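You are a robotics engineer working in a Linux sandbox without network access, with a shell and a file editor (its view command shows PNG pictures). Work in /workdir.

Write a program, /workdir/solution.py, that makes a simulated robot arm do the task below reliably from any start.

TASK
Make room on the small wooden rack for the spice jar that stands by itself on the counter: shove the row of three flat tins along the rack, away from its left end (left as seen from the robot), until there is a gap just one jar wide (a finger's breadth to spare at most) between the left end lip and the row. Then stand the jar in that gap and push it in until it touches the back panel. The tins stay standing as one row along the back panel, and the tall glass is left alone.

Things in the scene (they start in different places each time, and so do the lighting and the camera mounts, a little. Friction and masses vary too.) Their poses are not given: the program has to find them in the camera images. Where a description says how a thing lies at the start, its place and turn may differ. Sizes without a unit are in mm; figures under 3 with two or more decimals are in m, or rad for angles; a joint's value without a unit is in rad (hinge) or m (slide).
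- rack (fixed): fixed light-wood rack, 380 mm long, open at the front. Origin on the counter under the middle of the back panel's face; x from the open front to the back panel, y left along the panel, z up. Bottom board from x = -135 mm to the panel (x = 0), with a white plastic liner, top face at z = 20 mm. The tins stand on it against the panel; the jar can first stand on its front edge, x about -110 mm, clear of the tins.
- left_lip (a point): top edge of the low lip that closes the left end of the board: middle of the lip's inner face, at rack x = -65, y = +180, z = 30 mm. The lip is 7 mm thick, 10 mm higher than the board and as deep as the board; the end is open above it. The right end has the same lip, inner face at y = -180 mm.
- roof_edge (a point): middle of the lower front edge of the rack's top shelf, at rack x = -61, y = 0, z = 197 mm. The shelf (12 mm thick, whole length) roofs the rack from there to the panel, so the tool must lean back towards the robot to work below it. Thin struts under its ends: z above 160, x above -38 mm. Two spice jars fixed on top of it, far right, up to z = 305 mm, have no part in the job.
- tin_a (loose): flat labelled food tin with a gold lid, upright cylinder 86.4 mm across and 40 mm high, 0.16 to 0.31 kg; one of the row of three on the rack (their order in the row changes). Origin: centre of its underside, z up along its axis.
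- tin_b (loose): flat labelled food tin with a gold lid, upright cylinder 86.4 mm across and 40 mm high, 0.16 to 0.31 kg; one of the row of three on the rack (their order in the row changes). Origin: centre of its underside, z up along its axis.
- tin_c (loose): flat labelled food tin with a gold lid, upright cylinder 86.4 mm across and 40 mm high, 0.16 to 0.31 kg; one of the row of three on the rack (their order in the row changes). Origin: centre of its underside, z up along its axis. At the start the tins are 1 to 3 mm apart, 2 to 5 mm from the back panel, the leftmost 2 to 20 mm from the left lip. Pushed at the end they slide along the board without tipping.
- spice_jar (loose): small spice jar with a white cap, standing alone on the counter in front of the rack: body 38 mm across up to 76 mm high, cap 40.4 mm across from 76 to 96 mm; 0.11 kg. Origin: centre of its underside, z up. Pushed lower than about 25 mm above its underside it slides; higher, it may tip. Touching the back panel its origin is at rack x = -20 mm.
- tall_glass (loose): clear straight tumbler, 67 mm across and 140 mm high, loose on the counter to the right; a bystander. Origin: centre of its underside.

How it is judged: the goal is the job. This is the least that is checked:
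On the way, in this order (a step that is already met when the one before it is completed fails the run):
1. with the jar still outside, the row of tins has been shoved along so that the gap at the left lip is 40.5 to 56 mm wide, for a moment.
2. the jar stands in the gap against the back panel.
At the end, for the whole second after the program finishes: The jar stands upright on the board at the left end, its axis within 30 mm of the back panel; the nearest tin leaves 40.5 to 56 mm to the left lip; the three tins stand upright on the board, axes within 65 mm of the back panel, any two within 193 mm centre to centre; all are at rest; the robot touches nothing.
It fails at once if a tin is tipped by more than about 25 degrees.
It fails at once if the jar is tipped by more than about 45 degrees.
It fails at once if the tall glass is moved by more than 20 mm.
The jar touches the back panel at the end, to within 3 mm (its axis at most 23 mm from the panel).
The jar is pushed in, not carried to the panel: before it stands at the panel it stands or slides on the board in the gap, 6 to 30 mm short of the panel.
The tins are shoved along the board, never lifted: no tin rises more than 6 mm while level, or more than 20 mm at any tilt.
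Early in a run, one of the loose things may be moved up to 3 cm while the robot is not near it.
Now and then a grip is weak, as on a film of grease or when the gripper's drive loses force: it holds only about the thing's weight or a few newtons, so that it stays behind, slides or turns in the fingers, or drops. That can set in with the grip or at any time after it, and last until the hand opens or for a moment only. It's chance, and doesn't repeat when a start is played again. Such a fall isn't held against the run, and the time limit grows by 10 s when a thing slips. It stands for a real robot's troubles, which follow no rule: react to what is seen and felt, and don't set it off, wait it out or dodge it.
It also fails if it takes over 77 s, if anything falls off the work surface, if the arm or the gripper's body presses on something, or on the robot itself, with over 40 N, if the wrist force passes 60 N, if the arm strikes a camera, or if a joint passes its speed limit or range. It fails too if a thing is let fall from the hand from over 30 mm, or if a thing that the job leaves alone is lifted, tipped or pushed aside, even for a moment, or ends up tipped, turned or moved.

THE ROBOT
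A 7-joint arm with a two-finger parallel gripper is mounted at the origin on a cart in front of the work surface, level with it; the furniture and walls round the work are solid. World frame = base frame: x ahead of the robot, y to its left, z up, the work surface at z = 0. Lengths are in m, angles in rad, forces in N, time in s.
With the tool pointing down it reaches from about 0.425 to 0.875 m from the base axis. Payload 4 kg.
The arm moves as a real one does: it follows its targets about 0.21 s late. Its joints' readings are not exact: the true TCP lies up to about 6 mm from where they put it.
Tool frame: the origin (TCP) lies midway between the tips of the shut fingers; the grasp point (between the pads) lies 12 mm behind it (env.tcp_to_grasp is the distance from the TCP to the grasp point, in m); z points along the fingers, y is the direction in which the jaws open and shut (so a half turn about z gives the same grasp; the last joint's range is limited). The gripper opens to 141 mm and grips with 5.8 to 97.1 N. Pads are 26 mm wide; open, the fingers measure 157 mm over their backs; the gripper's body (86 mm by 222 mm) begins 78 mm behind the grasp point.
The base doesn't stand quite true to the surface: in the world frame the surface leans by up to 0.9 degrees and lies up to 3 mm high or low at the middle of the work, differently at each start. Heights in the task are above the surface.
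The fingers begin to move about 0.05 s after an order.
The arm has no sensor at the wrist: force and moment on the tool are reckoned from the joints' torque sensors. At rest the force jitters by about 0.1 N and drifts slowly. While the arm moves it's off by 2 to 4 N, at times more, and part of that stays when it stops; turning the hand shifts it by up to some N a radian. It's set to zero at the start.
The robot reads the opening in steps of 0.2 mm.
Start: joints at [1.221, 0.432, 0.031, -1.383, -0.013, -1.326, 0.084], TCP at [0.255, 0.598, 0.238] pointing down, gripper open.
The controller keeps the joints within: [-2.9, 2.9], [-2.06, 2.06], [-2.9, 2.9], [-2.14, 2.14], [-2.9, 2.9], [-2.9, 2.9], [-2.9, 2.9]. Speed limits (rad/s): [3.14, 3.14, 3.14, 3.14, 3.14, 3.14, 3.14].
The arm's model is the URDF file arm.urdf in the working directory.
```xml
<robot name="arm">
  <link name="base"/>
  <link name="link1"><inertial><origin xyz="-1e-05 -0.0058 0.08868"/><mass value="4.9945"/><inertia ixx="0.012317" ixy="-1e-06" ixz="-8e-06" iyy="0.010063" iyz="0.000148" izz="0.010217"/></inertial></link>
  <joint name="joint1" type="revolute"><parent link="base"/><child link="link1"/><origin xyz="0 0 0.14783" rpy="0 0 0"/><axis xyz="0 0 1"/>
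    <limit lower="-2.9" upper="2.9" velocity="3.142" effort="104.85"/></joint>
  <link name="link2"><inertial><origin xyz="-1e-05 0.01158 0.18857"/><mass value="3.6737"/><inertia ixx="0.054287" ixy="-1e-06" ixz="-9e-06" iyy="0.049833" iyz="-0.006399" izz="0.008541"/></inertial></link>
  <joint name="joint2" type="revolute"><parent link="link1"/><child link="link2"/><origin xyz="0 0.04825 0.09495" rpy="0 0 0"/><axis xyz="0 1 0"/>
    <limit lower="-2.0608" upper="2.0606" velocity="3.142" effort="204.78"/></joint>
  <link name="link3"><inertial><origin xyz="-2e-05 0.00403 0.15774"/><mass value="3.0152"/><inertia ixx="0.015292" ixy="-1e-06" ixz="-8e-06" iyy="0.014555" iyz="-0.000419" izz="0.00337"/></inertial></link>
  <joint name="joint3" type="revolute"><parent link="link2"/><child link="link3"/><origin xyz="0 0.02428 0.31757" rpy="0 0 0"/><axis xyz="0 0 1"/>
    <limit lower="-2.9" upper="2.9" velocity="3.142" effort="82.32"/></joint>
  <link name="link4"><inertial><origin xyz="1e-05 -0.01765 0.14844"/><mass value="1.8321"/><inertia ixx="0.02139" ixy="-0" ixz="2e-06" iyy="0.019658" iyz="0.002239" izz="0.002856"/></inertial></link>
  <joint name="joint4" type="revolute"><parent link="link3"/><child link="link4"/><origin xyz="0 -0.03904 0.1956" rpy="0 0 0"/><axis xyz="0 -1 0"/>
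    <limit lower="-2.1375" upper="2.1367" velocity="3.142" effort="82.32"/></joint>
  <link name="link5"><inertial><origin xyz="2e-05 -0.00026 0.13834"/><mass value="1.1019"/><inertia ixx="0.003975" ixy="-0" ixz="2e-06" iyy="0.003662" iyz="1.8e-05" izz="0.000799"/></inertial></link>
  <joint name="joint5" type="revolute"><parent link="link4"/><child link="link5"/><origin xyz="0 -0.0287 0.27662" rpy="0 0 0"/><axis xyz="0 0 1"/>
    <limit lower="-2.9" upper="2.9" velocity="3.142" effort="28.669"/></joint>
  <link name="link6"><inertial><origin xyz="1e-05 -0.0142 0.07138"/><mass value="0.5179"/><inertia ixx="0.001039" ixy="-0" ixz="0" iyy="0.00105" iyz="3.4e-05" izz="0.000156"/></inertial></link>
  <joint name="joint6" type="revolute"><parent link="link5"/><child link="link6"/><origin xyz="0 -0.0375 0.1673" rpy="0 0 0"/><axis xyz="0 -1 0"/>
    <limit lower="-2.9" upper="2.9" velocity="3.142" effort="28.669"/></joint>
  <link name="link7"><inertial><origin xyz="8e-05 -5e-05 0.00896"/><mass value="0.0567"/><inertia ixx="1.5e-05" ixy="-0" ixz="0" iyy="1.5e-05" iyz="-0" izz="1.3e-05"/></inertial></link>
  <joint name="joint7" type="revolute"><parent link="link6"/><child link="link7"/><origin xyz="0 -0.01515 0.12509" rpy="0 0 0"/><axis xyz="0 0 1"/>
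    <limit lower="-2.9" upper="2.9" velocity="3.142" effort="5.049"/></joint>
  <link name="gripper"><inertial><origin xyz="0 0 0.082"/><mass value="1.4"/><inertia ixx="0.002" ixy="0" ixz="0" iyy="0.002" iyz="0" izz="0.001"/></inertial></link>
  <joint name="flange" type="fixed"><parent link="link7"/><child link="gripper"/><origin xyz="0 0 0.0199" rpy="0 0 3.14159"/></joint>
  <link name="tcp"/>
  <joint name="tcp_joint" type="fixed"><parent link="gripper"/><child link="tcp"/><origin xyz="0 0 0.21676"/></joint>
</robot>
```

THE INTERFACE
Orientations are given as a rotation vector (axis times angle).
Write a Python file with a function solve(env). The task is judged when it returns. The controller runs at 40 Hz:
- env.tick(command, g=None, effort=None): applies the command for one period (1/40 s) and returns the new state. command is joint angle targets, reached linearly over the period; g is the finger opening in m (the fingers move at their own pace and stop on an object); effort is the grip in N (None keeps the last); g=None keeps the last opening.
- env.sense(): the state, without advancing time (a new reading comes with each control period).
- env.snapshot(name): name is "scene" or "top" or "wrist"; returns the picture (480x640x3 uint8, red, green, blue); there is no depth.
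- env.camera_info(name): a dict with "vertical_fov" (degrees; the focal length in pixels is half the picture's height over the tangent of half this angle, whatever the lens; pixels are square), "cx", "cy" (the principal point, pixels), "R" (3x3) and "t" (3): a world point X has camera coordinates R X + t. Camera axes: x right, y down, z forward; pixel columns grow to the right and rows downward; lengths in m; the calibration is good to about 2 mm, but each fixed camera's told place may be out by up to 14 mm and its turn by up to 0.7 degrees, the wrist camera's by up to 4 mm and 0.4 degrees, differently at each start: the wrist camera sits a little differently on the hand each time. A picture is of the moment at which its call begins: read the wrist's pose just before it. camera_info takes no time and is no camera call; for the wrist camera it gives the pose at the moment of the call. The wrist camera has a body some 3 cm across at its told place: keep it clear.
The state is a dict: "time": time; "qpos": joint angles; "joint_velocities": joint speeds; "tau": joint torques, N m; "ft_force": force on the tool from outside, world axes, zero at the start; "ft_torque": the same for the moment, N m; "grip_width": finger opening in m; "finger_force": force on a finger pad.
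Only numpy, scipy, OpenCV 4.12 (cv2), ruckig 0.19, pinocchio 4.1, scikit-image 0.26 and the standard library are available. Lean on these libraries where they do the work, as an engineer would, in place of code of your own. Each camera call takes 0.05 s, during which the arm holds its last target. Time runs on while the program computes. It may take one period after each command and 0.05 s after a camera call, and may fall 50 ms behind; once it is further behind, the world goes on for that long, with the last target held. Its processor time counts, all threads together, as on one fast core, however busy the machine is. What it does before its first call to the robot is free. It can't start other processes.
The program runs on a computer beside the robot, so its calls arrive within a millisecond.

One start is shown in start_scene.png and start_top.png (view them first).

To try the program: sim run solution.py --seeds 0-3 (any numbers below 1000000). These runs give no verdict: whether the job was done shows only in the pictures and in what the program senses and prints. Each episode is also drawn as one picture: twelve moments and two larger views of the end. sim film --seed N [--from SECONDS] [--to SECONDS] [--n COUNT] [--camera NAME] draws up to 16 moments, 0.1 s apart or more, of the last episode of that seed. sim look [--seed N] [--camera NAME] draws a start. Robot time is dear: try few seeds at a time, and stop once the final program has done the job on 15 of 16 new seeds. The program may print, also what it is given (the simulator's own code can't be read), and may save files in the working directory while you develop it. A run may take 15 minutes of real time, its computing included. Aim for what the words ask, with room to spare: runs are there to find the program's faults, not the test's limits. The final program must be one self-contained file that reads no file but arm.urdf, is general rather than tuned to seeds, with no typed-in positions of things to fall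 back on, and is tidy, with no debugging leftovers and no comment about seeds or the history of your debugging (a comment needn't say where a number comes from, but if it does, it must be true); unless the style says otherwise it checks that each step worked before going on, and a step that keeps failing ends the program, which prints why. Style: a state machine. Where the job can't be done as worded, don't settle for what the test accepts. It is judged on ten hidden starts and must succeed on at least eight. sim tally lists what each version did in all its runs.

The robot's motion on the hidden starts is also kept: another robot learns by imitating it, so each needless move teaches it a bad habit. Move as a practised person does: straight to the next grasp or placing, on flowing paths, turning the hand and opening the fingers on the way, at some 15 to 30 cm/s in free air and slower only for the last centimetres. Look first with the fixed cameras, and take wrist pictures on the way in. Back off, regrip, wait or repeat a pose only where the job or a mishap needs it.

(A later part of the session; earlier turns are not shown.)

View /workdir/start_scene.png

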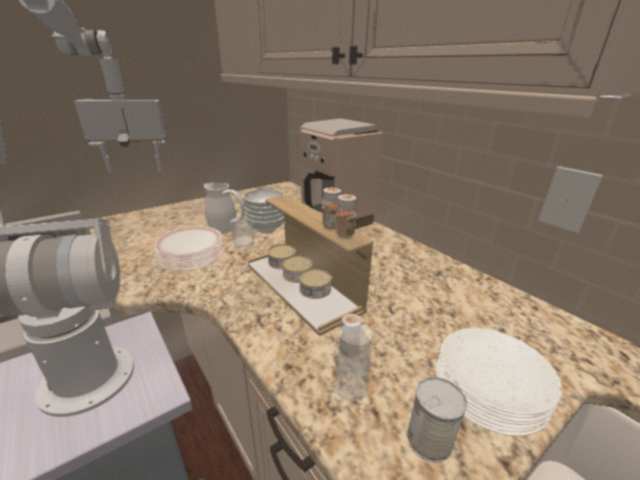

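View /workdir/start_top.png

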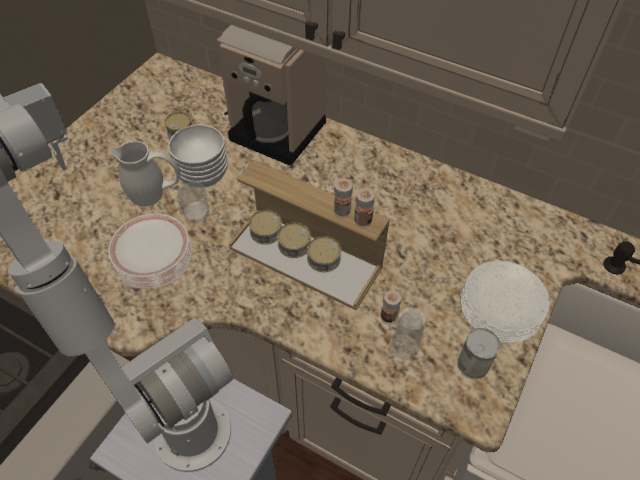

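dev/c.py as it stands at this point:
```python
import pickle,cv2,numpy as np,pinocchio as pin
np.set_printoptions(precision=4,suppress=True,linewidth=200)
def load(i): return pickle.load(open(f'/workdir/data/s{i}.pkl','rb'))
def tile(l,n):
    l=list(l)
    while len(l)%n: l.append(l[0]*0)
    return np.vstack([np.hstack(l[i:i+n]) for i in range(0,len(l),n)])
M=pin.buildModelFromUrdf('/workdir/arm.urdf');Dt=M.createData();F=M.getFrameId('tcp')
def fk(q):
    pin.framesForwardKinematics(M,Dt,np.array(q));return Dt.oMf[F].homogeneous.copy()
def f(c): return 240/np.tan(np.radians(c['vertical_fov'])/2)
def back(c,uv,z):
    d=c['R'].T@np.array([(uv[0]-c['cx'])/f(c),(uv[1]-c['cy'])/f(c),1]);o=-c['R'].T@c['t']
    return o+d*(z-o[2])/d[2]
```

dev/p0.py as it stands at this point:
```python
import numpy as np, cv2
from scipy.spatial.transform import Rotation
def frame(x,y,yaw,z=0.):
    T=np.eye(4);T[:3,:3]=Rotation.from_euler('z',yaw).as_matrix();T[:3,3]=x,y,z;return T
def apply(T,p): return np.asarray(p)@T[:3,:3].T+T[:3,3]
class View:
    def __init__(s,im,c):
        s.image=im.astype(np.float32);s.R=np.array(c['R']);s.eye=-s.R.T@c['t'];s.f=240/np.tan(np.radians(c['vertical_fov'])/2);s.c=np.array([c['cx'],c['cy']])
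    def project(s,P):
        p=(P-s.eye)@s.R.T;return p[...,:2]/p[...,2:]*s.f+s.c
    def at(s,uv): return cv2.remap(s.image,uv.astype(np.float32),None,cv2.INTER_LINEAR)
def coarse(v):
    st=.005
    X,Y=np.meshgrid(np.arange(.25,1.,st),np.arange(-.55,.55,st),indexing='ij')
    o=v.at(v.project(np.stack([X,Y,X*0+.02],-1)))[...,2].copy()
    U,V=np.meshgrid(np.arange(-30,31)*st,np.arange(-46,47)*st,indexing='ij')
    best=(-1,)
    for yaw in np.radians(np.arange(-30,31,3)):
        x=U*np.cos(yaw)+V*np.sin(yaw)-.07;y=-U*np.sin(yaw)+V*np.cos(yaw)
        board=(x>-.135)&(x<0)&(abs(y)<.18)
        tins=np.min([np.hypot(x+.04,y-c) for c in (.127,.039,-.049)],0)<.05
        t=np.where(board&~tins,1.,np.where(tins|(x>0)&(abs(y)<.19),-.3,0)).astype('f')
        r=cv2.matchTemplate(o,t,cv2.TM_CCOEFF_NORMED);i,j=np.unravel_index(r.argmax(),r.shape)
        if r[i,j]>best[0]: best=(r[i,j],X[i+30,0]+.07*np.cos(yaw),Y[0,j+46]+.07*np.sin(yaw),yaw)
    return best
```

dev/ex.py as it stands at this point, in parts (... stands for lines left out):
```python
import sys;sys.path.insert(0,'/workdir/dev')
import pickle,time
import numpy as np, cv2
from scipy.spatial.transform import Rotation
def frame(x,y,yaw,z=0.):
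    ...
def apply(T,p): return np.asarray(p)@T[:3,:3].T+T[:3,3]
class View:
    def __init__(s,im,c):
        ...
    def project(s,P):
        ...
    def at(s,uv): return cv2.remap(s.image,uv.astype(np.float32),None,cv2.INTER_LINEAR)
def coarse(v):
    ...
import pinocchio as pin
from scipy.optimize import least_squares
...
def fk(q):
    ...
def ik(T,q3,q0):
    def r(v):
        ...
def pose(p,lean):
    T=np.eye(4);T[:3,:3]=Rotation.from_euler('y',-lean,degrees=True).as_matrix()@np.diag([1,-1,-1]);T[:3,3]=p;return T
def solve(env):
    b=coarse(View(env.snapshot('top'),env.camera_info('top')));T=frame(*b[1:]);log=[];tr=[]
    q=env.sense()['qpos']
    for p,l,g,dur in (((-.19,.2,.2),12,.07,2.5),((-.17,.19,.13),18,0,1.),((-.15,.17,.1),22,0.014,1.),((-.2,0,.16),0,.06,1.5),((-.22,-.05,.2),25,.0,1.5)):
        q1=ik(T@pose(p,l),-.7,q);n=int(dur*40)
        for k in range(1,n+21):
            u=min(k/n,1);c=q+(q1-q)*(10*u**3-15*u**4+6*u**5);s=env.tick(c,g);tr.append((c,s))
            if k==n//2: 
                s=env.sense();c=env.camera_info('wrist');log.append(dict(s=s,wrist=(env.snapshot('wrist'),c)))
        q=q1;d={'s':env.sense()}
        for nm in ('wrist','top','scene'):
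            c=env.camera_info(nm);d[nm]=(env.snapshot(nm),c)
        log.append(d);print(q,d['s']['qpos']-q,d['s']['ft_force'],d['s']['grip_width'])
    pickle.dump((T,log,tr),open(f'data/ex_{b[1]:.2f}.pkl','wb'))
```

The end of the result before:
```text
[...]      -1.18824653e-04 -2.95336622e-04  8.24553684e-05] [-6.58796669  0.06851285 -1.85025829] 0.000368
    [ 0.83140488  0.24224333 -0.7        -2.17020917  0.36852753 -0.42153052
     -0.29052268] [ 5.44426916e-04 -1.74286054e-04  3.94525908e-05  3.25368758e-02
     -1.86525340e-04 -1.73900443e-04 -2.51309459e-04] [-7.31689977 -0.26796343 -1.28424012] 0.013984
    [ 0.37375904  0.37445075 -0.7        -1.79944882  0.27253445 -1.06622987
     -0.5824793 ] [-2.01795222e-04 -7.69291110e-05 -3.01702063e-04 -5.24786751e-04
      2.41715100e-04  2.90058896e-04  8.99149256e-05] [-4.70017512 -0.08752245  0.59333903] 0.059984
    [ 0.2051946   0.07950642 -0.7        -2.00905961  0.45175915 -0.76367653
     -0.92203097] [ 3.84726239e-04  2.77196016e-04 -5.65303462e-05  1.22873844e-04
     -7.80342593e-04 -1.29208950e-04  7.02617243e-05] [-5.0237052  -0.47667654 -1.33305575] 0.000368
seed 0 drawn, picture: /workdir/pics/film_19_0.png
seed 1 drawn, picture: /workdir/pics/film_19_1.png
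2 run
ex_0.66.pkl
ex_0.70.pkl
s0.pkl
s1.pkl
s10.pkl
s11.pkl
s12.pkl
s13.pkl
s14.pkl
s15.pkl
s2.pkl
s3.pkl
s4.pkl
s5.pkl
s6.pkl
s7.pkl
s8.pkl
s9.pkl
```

```bash
cd /workdir; python3 - <<'E'
import sys;sys.path.insert(0,'dev')
from c import *
T,log,tr=pickle.load(open('data/ex_0.70.pkl','rb'))
cv2.imwrite('pics/a.png',tile([d['wrist'][0][:,:,::-1] for d in log[:9]],3))
cv2.imwrite('pics/b.png',tile([cv2.resize(d[n][0][40:340,170:470,::-1],None,fx=2,fy=2,interpolation=cv2.INTER_CUBIC) for n in ('top','scene') for d in (log[3],log[5],log[9])],3))
for k in range(0,200,4): c,s=tr[k];print(k,fk(c)[:3,3],fk(s['qpos'])[:3,3],s['ft_force'],s['grip_width'])
E
```

View /workdir/pics/a.png

View /workdir/pics/b.png

```text
0 [0.2512 0.6007 0.2351] [0.2512 0.6007 0.2351] [-0.002   0.0295 -0.0129] 0.140576
4 [0.2518 0.6003 0.235 ] [0.2513 0.6006 0.2351] [ 0.1076 -0.0832  0.0222] 0.134688
8 [0.2545 0.5987 0.2346] [0.2511 0.6007 0.2351] [-0.1269 -0.1154 -0.0283] 0.121624
12 [0.2606 0.5951 0.2336] [0.2513 0.6007 0.2351] [-0.3131 -0.322  -0.0435] 0.10764
16 [0.2707 0.5888 0.2321] [0.2548 0.6001 0.2353] [-0.687  -0.2125 -0.5274] 0.093472
20 [0.2853 0.5794 0.2299] [0.2623 0.5962 0.234 ] [-0.7281  0.5779 -0.9136] 0.079304
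24 [0.3041 0.5662 0.2271] [0.2731 0.5887 0.2309] [-0.7191  0.3939 -0.3947] 0.071208
28 [0.3269 0.5489 0.2239] [0.288  0.5782 0.2278] [-0.7306  1.1294 -0.6804] 0.070104
32 [0.3528 0.5271 0.2204] [0.3072 0.5645 0.2255] [0.3019 0.669  0.2277] 0.070104
36 [0.3806 0.5008 0.2168] [0.3299 0.5469 0.2227] [ 0.9891  0.5636 -0.2785] 0.06992
40 [0.4093 0.4701 0.2133] [0.3554 0.5253 0.2194] [ 1.4678  0.2942 -0.1223] 0.06992
44 [0.4374 0.4353 0.2101] [0.3829 0.4992 0.2159] [ 2.3371 -0.166   0.0093] 0.06992
48 [0.4639 0.3973 0.2073] [0.4111 0.4687 0.2126] [ 3.0304 -0.9006  1.0304] 0.06992
52 [0.4876 0.357  0.205 ] [0.4506 0.4159 0.2084] [ 4.4786 -0.7548 -0.4985] 0.06992
56 [0.5078 0.3157 0.2031] [0.4713 0.3841 0.2064] [ 4.409  -1.418   0.8126] 0.06992
60 [0.5242 0.275  0.2018] [0.488  0.3532 0.2043] [ 3.6417 -0.3221  0.4522] 0.06992
64 [0.5367 0.2361 0.2009] [0.507  0.3145 0.2026] [ 5.3729 -2.884  -0.3191] 0.06992
68 [0.5457 0.2005 0.2004] [0.5236 0.2736 0.2015] [ 6.6353 -4.1921  0.5007] 0.06992
72 [0.5517 0.1691 0.2001] [0.5369 0.2327 0.2007] [ 7.7702 -6.4927 -0.0443] 0.06992
76 [0.5554 0.1429 0.1999] [0.5453 0.1983 0.2002] [ 6.5452 -4.7539 -0.4865] 0.06992
80 [0.5575 0.1223 0.1999] [0.551  0.1674 0.1999] [ 5.585  -6.2992 -0.5506] 0.06992
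84 [0.5585 0.1073 0.1999] [0.5546 0.1415 0.1998] [ 5.2338 -7.0357  0.3632] 0.06992
88 [0.559  0.0976 0.2   ] [0.5569 0.1221 0.1998] [ 5.6657 -7.1044  0.9384] 0.06992
92 [0.5591 0.0925 0.2   ] [0.5581 0.1086 0.1998] [ 5.5791 -7.5751  0.3115] 0.06992
96 [0.5592 0.0907 0.2   ] [0.5586 0.0999 0.1999] [ 5.9619 -7.9146  0.5256] 0.06992
100 [0.5592 0.0906 0.2   ] [0.5589 0.095  0.1999] [ 6.4118 -7.7389  0.612 ] 0.06992
104 [0.5592 0.0906 0.2   ] [0.559  0.0929 0.1999] [ 6.3669 -7.5713  0.4234] 0.06992
108 [0.5592 0.0906 0.2   ] [0.5591 0.092  0.1999] [ 6.3306 -7.5671  0.6542] 0.06992
112 [0.5592 0.0906 0.2   ] [0.5591 0.0917 0.2   ] [ 6.459  -7.5914  0.5794] 0.06992
116 [0.5592 0.0906 0.2   ] [0.559  0.0919 0.2   ] [ 6.4727 -7.6091  0.5524] 0.06992
120 [0.5592 0.0906 0.2   ] [0.5587 0.0935 0.1999] [ 6.8319 -7.6205  0.7156] 0.06992
124 [0.5596 0.0905 0.1988] [0.5589 0.0921 0.2   ] [ 6.2732 -7.899   0.7441] 0.064216
128 [0.5611 0.0901 0.194 ] [0.5593 0.0915 0.1997] [ 6.057  -7.2809  1.1013] 0.051152
132 [0.5637 0.0891 0.1852] [0.5604 0.0908 0.1983] [ 5.8706 -7.39    1.2224] 0.037168
136 [0.5671 0.0874 0.1732] [0.5623 0.09   0.1935] [ 5.7224 -7.5179  1.5352] 0.023
140 [0.5704 0.0849 0.1601] [0.566  0.0881 0.1791] [ 6.5343 -7.8998  0.9174] 0.003128
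144 [0.5732 0.0821 0.1479] [0.5683 0.0865 0.1697] [ 5.5608 -7.4463  1.855 ] 0.000552
148 [0.5751 0.0794 0.1384] [0.571  0.0846 0.1597] [ 5.5511 -6.5669  2.005 ] 0.000368
152 [0.5762 0.0775 0.1326] [0.573  0.0822 0.1495] [ 6.0011 -7.4206  1.6668] 0.000368
156 [0.5766 0.0767 0.1302] [0.5745 0.0798 0.1411] [ 6.4069 -6.9405  1.6489] 0.000368
160 [0.5767 0.0766 0.13  ] [0.5756 0.0782 0.1356] [ 6.0281 -7.1224  1.0789] 0.000368
164 [0.5767 0.0766 0.13  ] [0.5762 0.0773 0.1326] [ 5.848  -7.1896  0.9356] 0.000368
168 [0.5767 0.0766 0.13  ] [0.5766 0.0769 0.1312] [ 6.0055 -7.3778  1.5245] 0.000368
172 [0.5767 0.0766 0.13  ] [0.5768 0.0768 0.1306] [ 5.8678 -7.4093  1.5875] 0.000368
176 [0.5767 0.0766 0.13  ] [0.5768 0.0767 0.1303] [ 5.8564 -7.3259  1.6191] 0.000368
180 [0.5767 0.0766 0.13  ] [0.5767 0.0766 0.13  ] [ 5.7895 -7.3708  1.5143] 0.000368
184 [0.577  0.0763 0.1295] [0.5767 0.0766 0.13  ] [ 5.8145 -7.4005  1.5835] 0.006256
188 [0.578  0.0751 0.1275] [0.5769 0.0766 0.1298] [ 5.5993 -7.561   1.8222] 0.013064
192 [0.58   0.0727 0.1237] [0.5775 0.0762 0.1288] [ 5.6101 -7.5338  2.0219] 0.0138
196 [0.5827 0.0691 0.1186] [0.5787 0.0748 0.1265] [ 5.5994 -6.9937  2.1031] 0.013984
```

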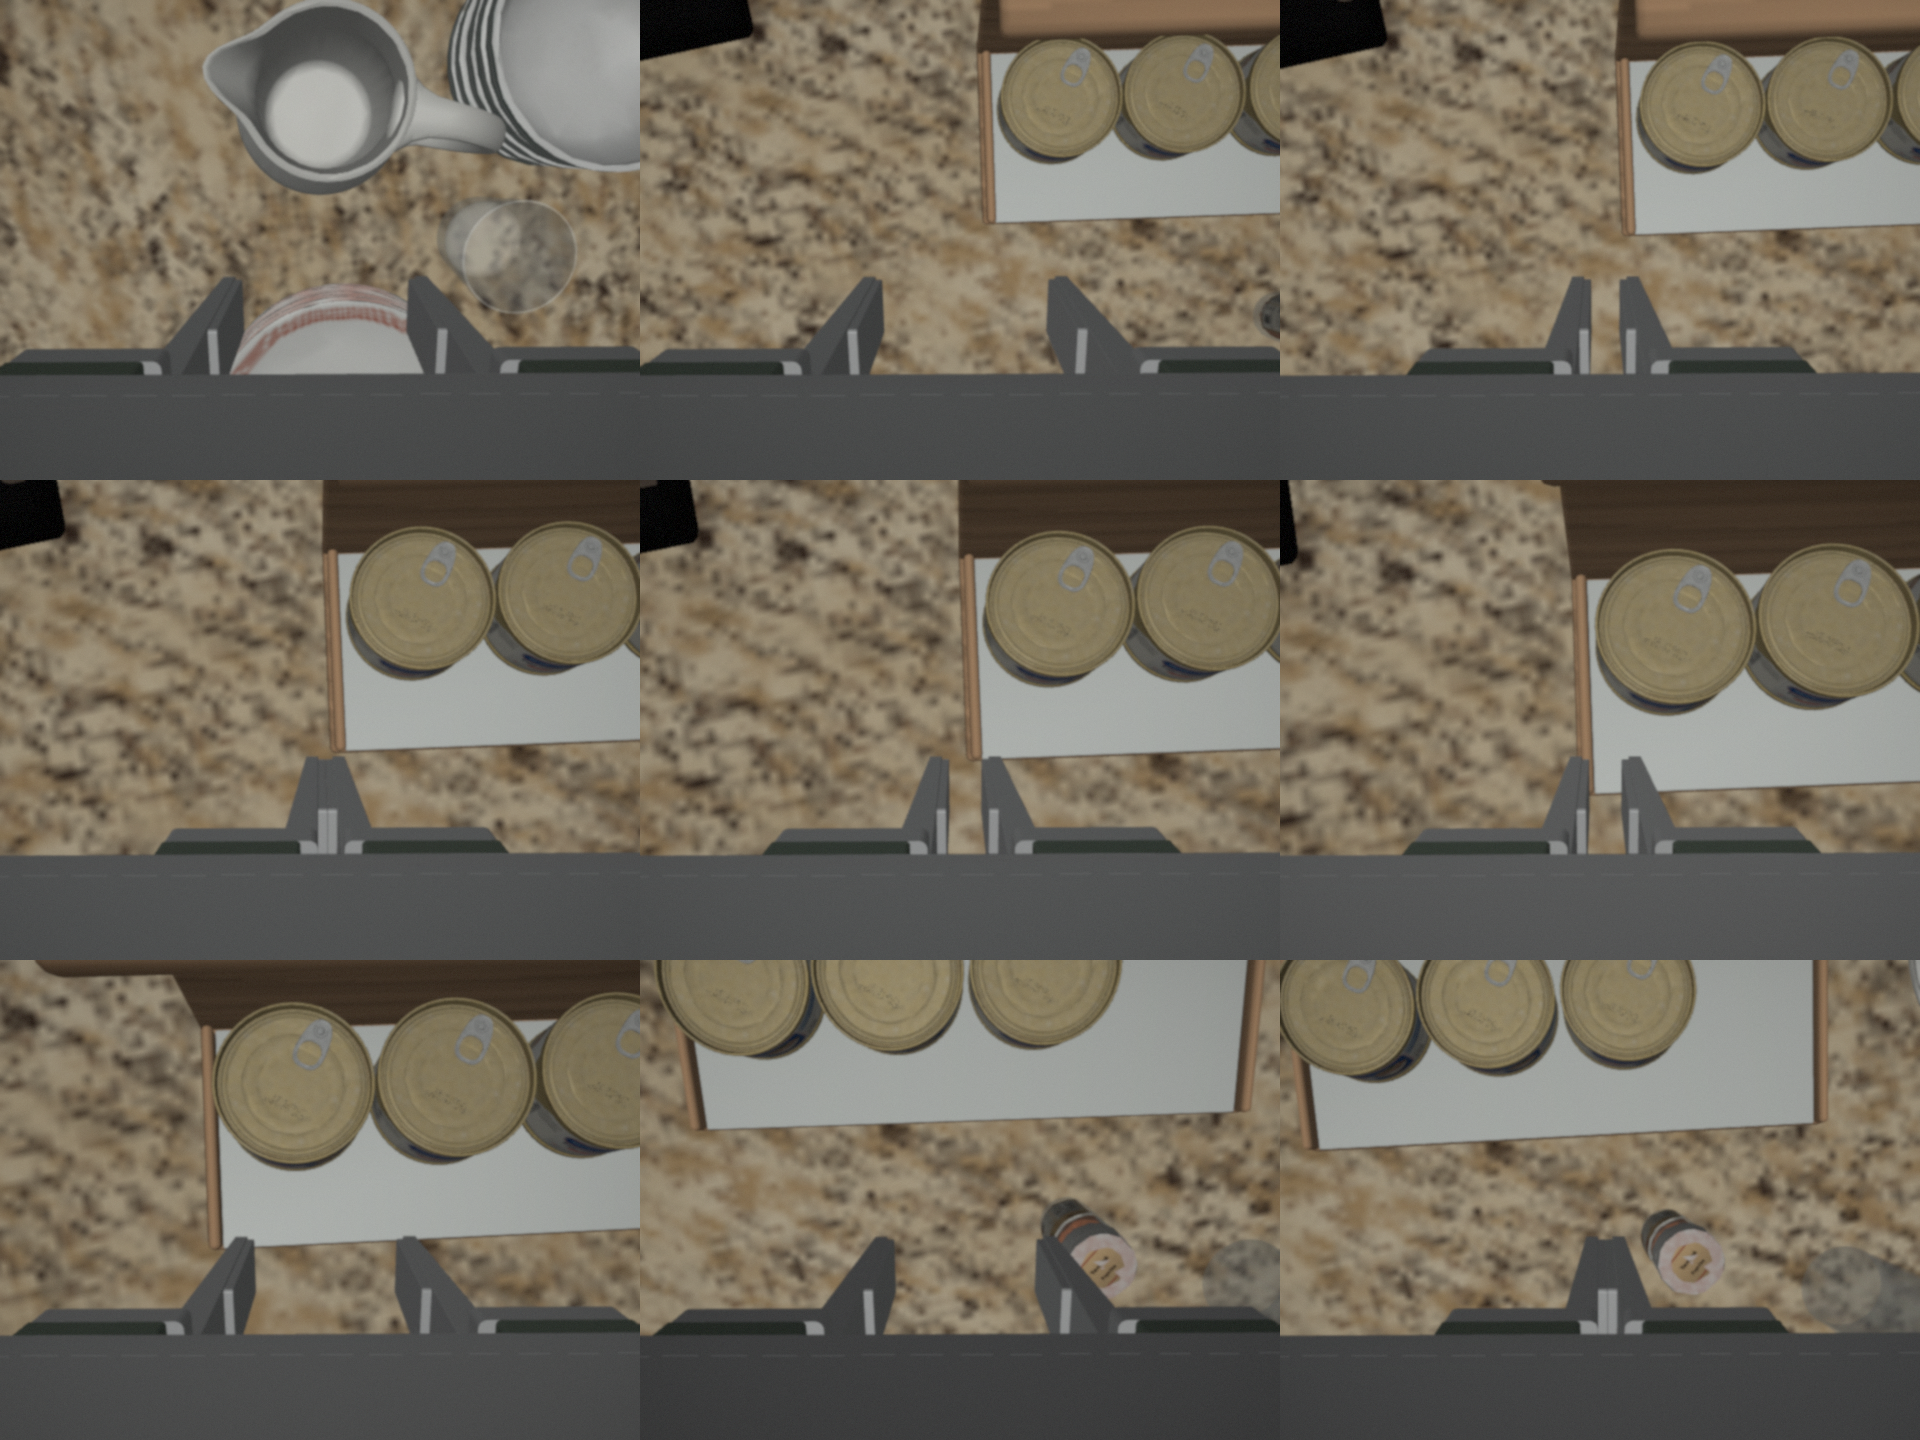

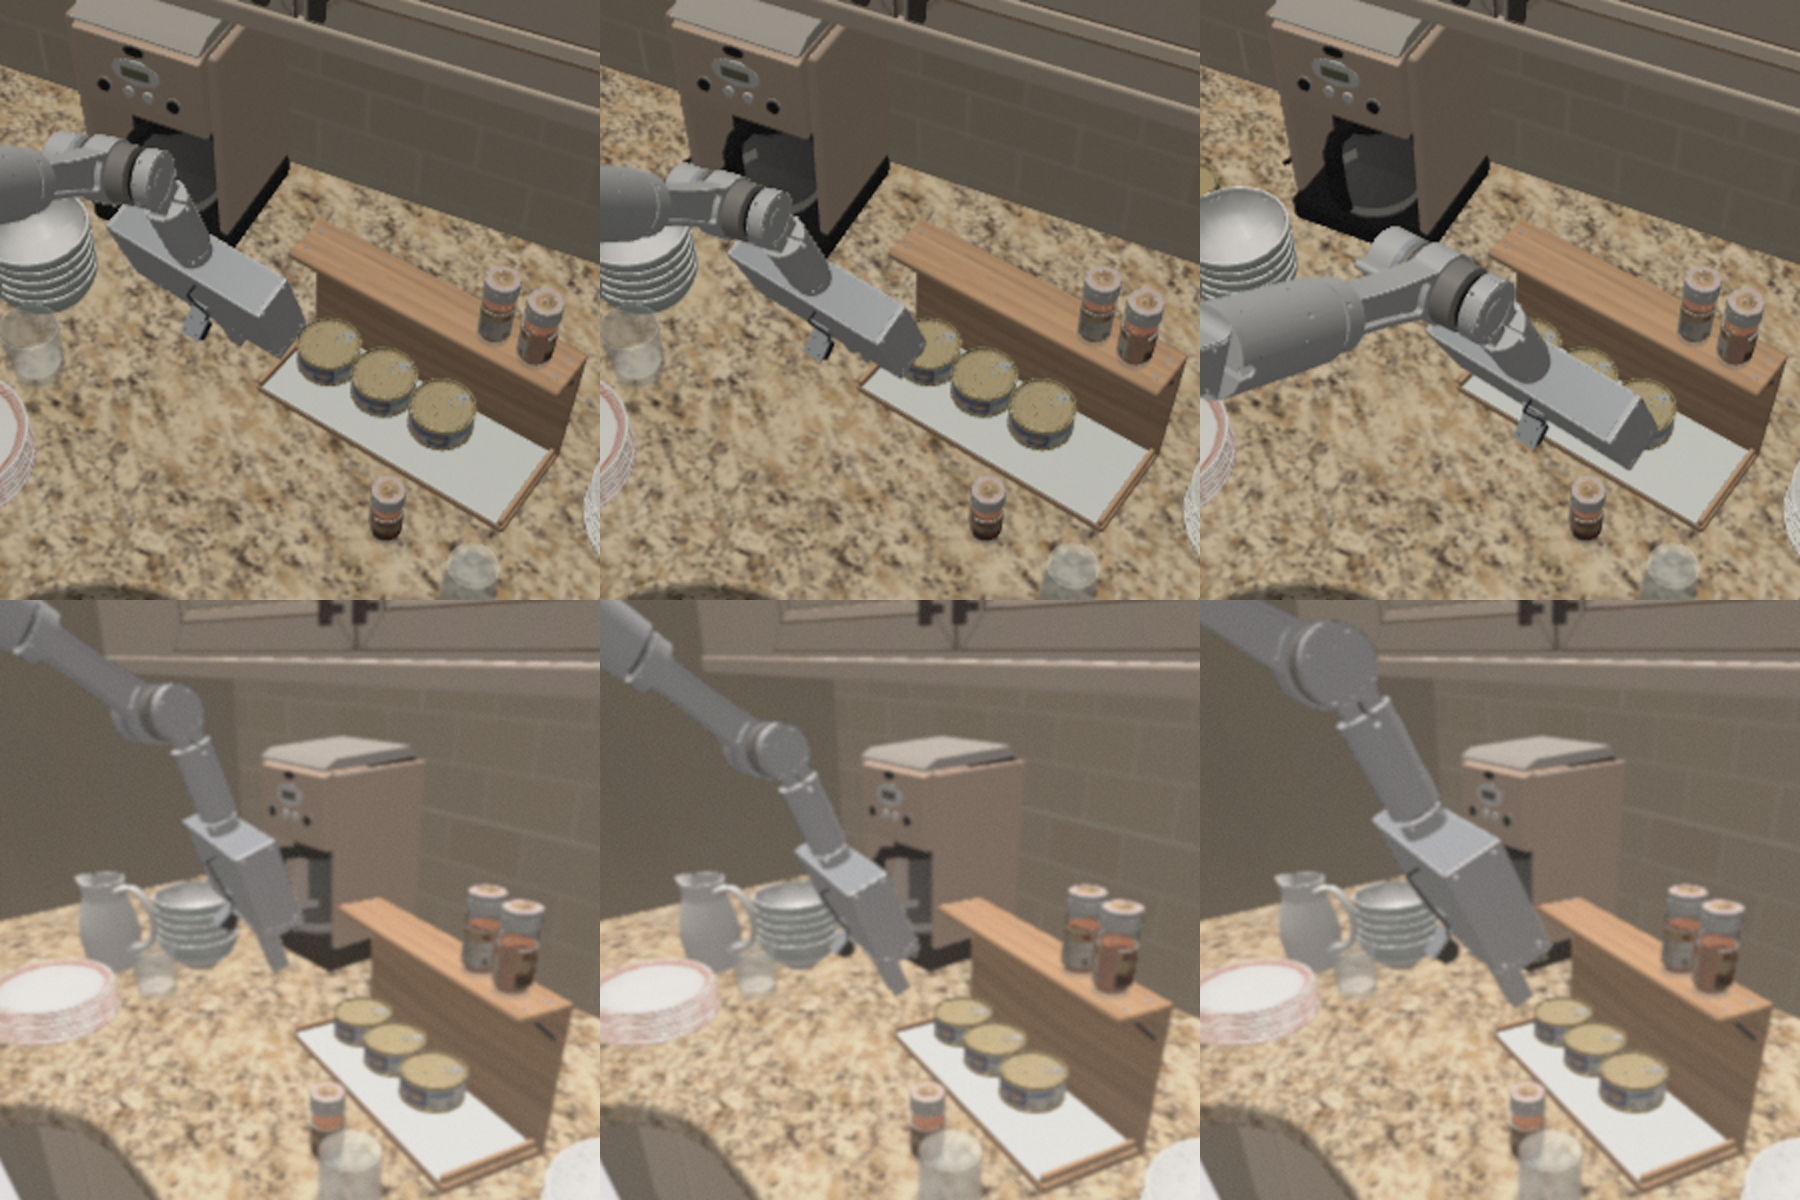

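```bash
cd /workdir; python3 - <<'E'
s=open('dev/ex.py').read()
s=s[:s.index('def solve')]+'''
def solve(env):
    log=[];q=env.sense()['qpos'];c=env.camera_info('scene');eye=-c['R'].T@c['t']
    p=np.array([.30,-.36,.36]);az=np.arctan2(*(p-eye)[1::-1])
    for yaw,g,dur in ((az-np.pi/2,0,3.5),(az-np.pi,0,1.5),(az-np.pi,0.06,.5)):
        q1=ik(frame(p[0],p[1],yaw,p[2])@pose([0,0,0],0),0,q if log else np.array([-.7,0,0,-1.6,0,-1.5,0]));n=int(dur*40);print(q1)
        for k in range(1,n+25):
            u=min(k/n,1);env.tick(q+(q1-q)*(10*u**3-15*u**4+6*u**5),g)
        q=q1;d={'s':env.sense()}
        for nm in ('wrist','scene'):
            c=env.camera_info(nm);d[nm]=(env.snapshot(nm),c)
        log.append(d)
    pickle.dump(log,open('data/hand.pkl','wb'))
'''
open('dev/ex2.py','w').write(s)
E
sim run dev/ex2.py --seeds 0-0
python3 - <<'E'
import sys;sys.path.insert(0,'dev')
from c import *
from p0 import *
log=pickle.load(open('data/hand.pkl','rb'));out=[]
for k,d in enumerate(log):
    v=View(*d['scene']);T=fk(d['s']['qpos'])
    A,Z=np.meshgrid(np.arange(-.15,.15,.0005),np.arange(-.26,.04,.0005/1.5))
    A,Z=np.meshgrid(np.arange(-.14,.14,.0004),np.arange(-.26,.04,.0004))
    P=np.stack([A,A*0,Z] if k==0 else [A*0,A,Z],-1)
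    o=v.at(v.project(apply(T,P)))[:,:,::-1].clip(0,255).astype('u1').copy()
    o[::50]=o[::50]//2+np.array([0,100,0],'u1');o[:,::50]=o[:,::50]//2+np.array([0,100,0],'u1');o[650]=o[:,350]=(0,0,255);out.append(o)
cv2.imwrite('pics/a.png',np.hstack(out))
E
```

View /workdir/pics/a.png

```text
seed 0: ran (8.9 s)
  peaks (forces smoothed over 0.04 s; joint_speed as a share of its limit): {'wrist_N': 1.43, 'joint_speed': 0.6}
  printed:
    [-7.73748912e-01  4.58538913e-02  0.00000000e+00 -1.60084112e+00
      4.99897598e-10 -1.49489764e+00 -1.66510802e-01]
    [-7.73748912e-01  4.58538912e-02  0.00000000e+00 -1.60084112e+00
      1.05889828e-10 -1.49489764e+00  1.40428552e+00]
    [-7.73748912e-01  4.58538912e-02  0.00000000e+00 -1.60084112e+00
      1.05889828e-10 -1.49489764e+00  1.40428552e+00]
seed 0 drawn, picture: /workdir/pics/film_20_0.png
1 run
```

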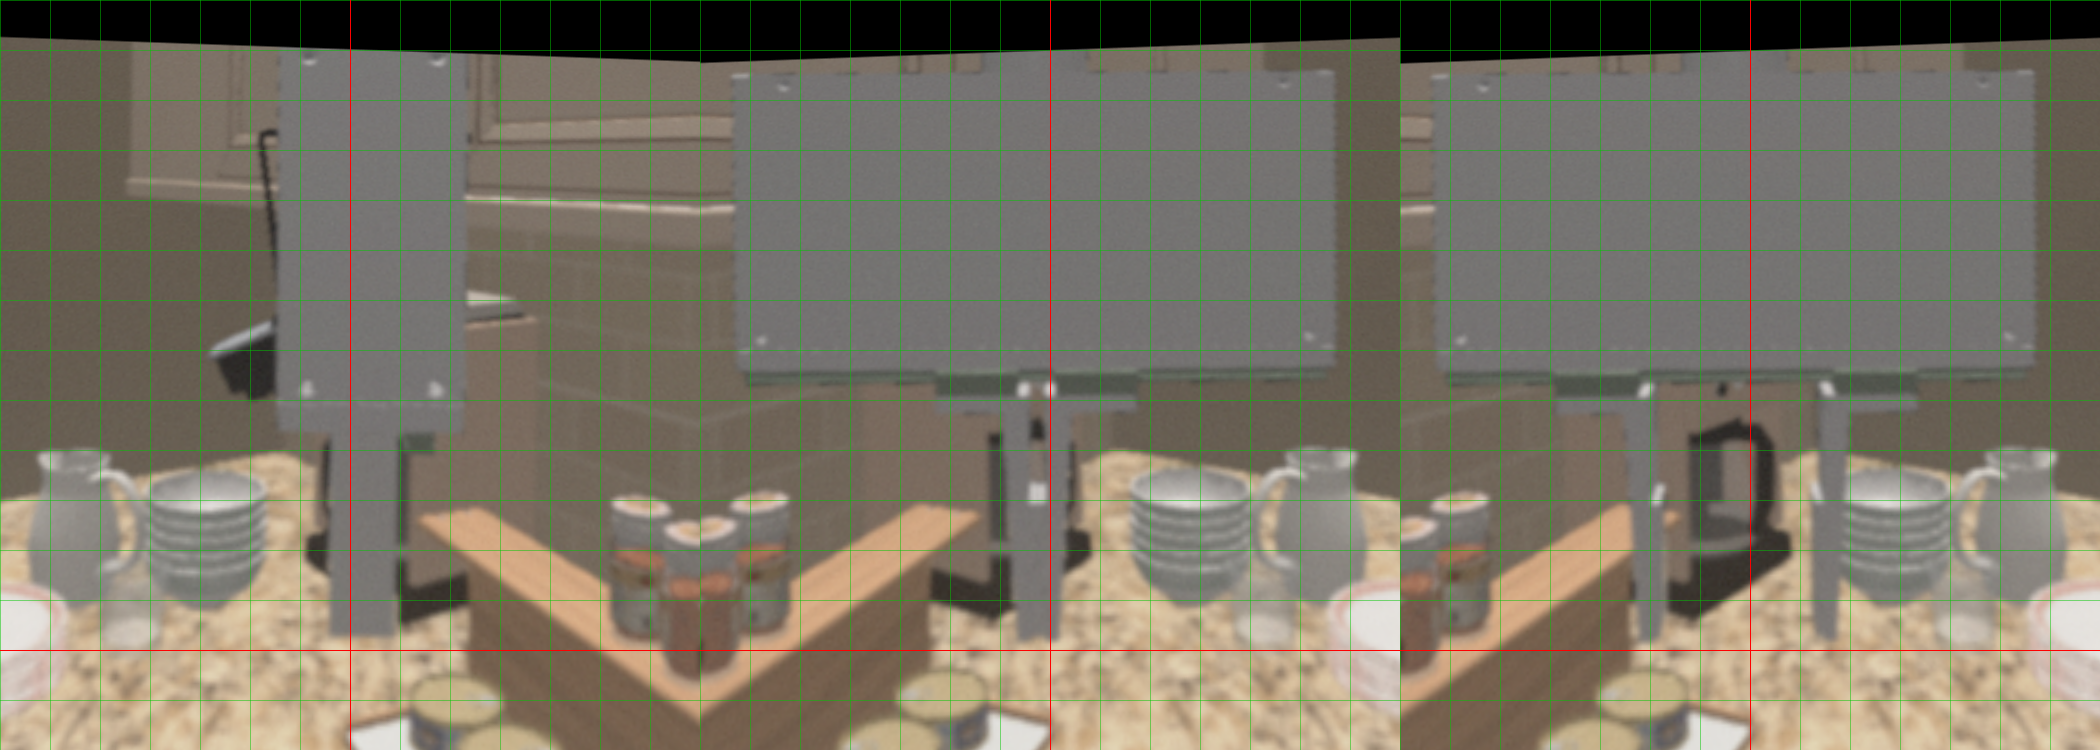

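```bash
cd /workdir; python3 - <<'E'
import sys;sys.path.insert(0,'dev')
from c import *
T,log,tr=pickle.load(open('data/ex_0.70.pkl','rb'))
im=log[5]['wrist'][0];z=lambda a,k=3:cv2.resize(a,None,fx=k,fy=k,interpolation=cv2.INTER_CUBIC)
a=im[50:390,260:560];g=np.clip((a[...,1].astype(int)-a[...,2])*4+60,0,255).astype('u1')
j=log[8]['wrist'][0][220:390,330:480]
cv2.imwrite('pics/a.png',np.hstack([z(a[...,::-1]),z(cv2.cvtColor(g,8)),z(j[...,::-1],6)[:,:750]]))
cv2.imwrite('pics/b.png',tile([np.hstack([load(i)['wrist'][0][300:390,70:130,::-1],load(i)['wrist'][0][300:390,515:575,::-1]]).repeat(3,0).repeat(3,1) for i in range(16)],4))
E
```

View /workdir/pics/a.png

View /workdir/pics/b.png

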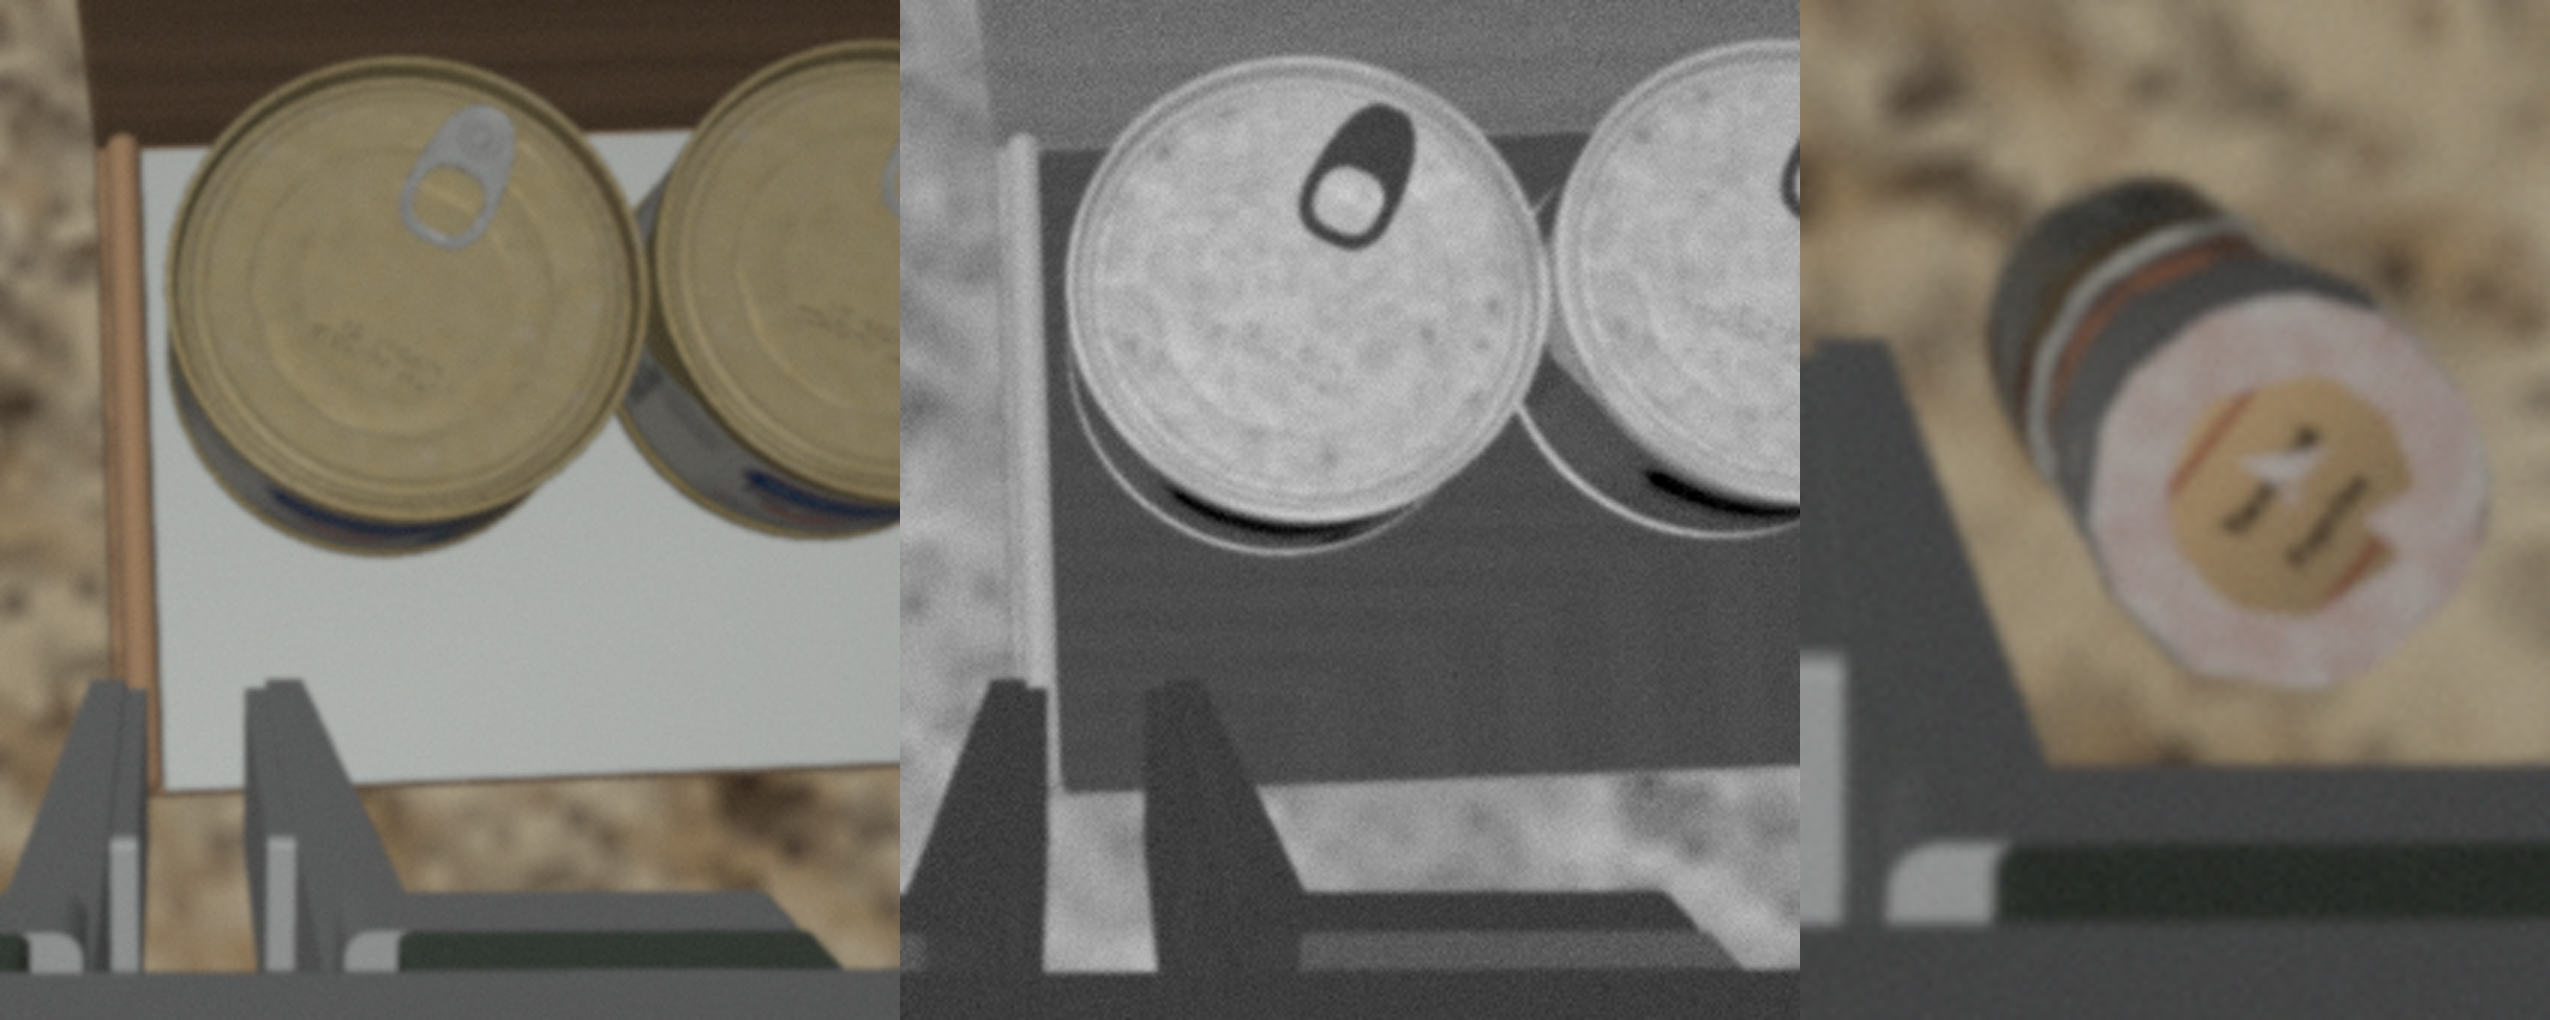

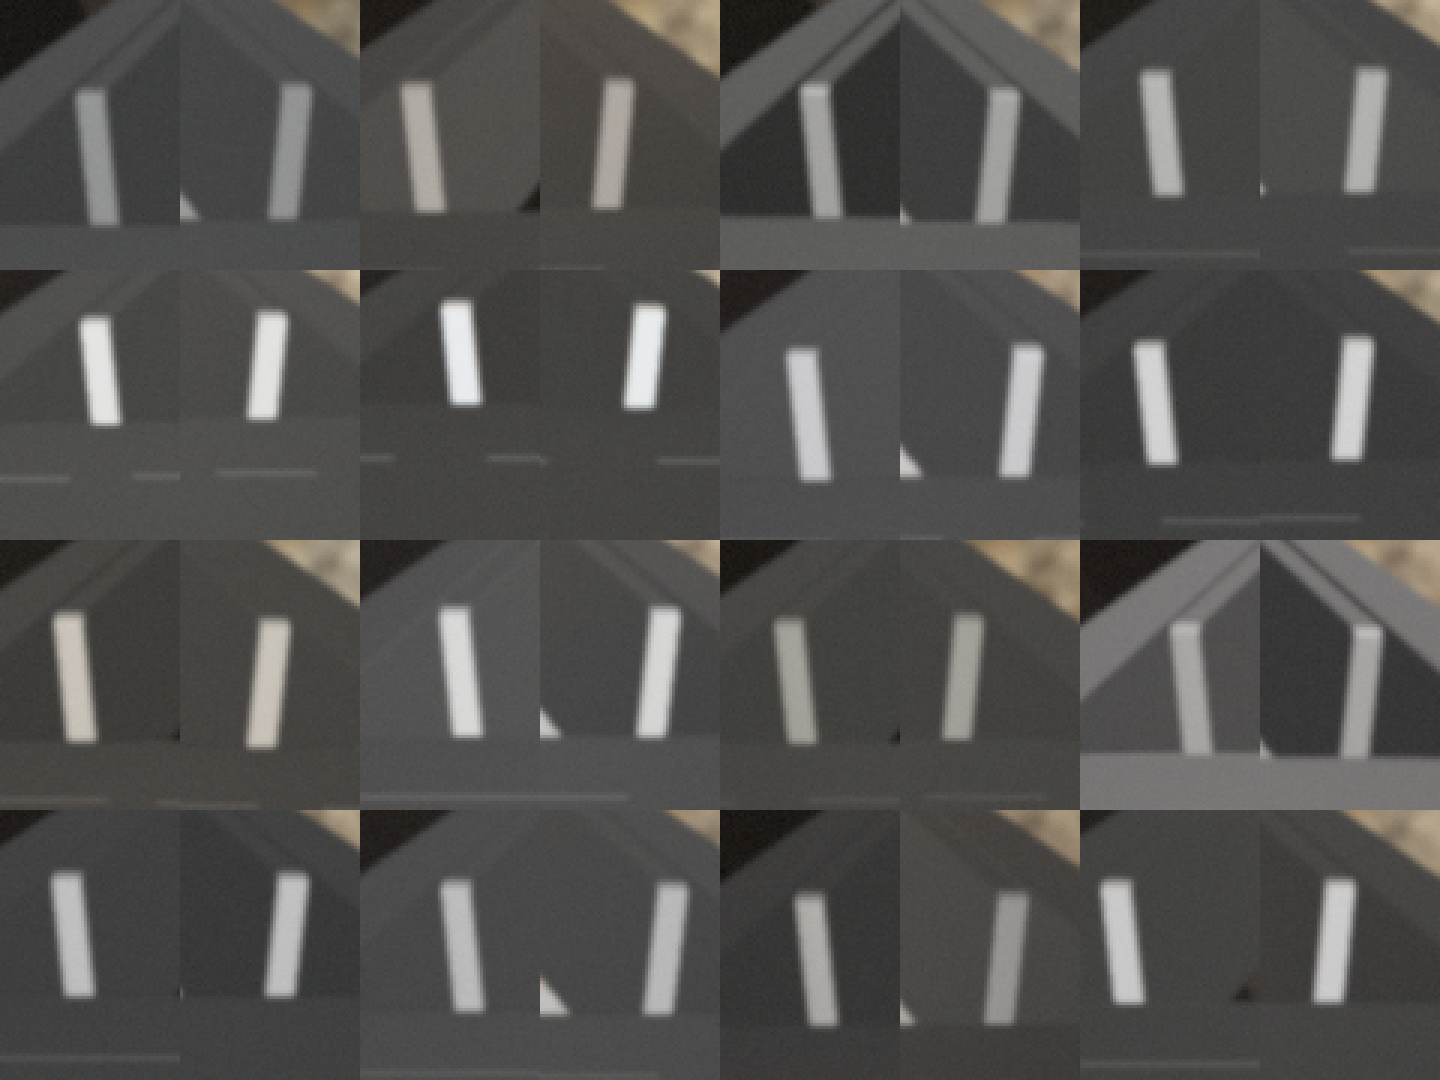

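```bash
cd /workdir; python3 - <<'E'
import sys;sys.path.insert(0,'dev')
from c import *
from p0 import *
def marks(v,T,g):
    out=[]
    for s in(-1,1):
        u0,v0=np.round(v.project(apply(T,[.012,s*(g/2+.0016),-.055]))).astype(int)
        w=14 if g<.1 else 20
        p=v.image[v0-20:v0+30,u0-w:u0+w].mean(2);th=(np.median(p)+np.percentile(p,95))/2
        n,l,st,_=cv2.connectedComponentsWithStats((p>th).astype('u1'));k=1+st[1:,4].argmax()
        ys,xs=np.nonzero(l==k);t=ys.min();sel=(ys>t+1)&(ys<t+10)
        out.append((xs[sel].mean()+u0-w,t-.5+v0-20))
    return np.array(out)
A=[]
for i in range(16):
    d=load(i);v=View(*d['wrist']);T=fk(d['s']['qpos']);m=marks(v,T,d['s']['grip_width']);A.append(m)
    print(i,m.mean(0),m[1]-m[0],d['s']['grip_width'])
m=np.mean(A,0);print(m,np.std(np.mean(A,1),0))
Ti=np.linalg.inv(T);e=apply(Ti,v.eye);r=[Ti[:3,:3]@v.R.T@np.r_[(a-v.c)/v.f,1] for a in m]
for ee in(.001,.0015,.002):
    k=(.140576+2*ee)/(r[1]-r[0])[1];print(ee,e+k*r[0],e+k*r[1])
for fn in('0.70','0.66'):
  T,log,tr=pickle.load(open(f'data/ex_{fn}.pkl','rb'));G=[]
  for d in log:
    v=View(*d['wrist']);g=d['s']['grip_width']
    if g>.03: m=marks(v,fk(d['s']['qpos']),g);G.append((g,(m[1]-m[0])[0]));print(G[-1],m.mean(0))
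  # straightness of liner front edge
  for k in (7,8,9):
    b=log[k]['wrist'][0][...,2].astype('f');b=cv2.GaussianBlur(b,(0,0),1);gr=b[:-1]-b[1:]
    P=[]
    for u in range(90,520,4):
        c=gr[110:275,u];i=c.argmax()
        if 0<i<164:P.append((u,i+110+.5*(c[i-1]-c[i+1])/(c[i-1]-2*c[i]+c[i+1])))
    P=np.array(P);
    for it in range(4):
        co=np.polyfit(P[:,0]-320,P[:,1],2);rr=np.polyval(co,P[:,0]-320)-P[:,1];P=P[abs(rr)<max(.5,np.percentile(abs(rr),80))]
    print('edge',co[2],'sag@200px',co[0]*200**2,len(P),rr.std())
E
```

```text
0 [326.6582 328.5   ] [453.3165  -2.    ] 0.140576
1 [314.6202 327.    ] [451.9904  -1.    ] 0.140576
2 [325.1591 328.    ] [447.952   1.   ] 0.140576
3 [323.2816 323.    ] [456.4367  -1.    ] 0.140576
4 [323.2809 314.5   ] [443.5617  -2.    ] 0.140576
5 [326.3487 311.    ] [448.9412   1.    ] 0.140576
6 [327.0309 325.5   ] [459.9383  -2.    ] 0.140576
7 [319.8765 323.    ] [454.003  -1.   ] 0.140576
8 [319.2151 325.    ] [453.1994   1.    ] 0.140576
9 [328.6614 322.5   ] [454.5537   0.    ] 0.140576
10 [314.9667 325.5   ] [444.1965  -2.    ] 0.140576
11 [327.5817 327.    ] [445.4336   1.    ] 0.140576
12 [321.9405 320.5   ] [459.7575   0.    ] 0.140576
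13 [330.0547 324.    ] [456.6223   1.    ] 0.140576
14 [325.6833 327.5   ] [452.016   0.   ] 0.140576
15 [311.4691 323.    ] [459.0617  -1.    ] 0.140576
[[ 96.5836 323.6875]
 [549.1449 323.25  ]] [5.2933 4.6384]
0.001 [ 0.0118 -0.0704 -0.0547] [ 0.0119  0.0722 -0.0545]
0.0015 [ 0.0114 -0.0709 -0.0537] [ 0.0114  0.0727 -0.0535]
0.002 [ 0.0109 -0.0714 -0.0527] [ 0.011   0.0732 -0.0525]
(0.06992, np.float64(230.0)) [327. 329.]
(0.06992, np.float64(229.81012658227849)) [326.9051 329.    ]
(0.059984, np.float64(198.26849315068492)) [327.0658 328.5   ]
(0.059984, np.float64(198.51013513513513)) [327.1199 329.    ]
edge 159.63698478534496 sag@200px 0.1347212449086103 102 0.19558975308993132
edge 173.16085708544597 sag@200px 0.09590433038161456 106 0.17923893982122846
edge 231.6285311057335 sag@200px 0.0036894979040869324 81 0.062015331077820035
(0.06992, np.float64(229.24303797468355)) [314.8215 326.5   ]
(0.06992, np.float64(229.2985074626866)) [314.6493 326.    ]
(0.059984, np.float64(197.76470588235293)) [314.8824 326.    ]
(0.059984, np.float64(197.8785425101215)) [314.6761 326.5   ]
edge 127.43618217450411 sag@200px -0.012000915339405534 86 0.17405152926238973
edge 150.8189430864945 sag@200px -0.3743593947044042 86 0.09308227754034532
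edge 209.03070379775707 sag@200px 0.07222736660317802 67 0.07989719825549116
```

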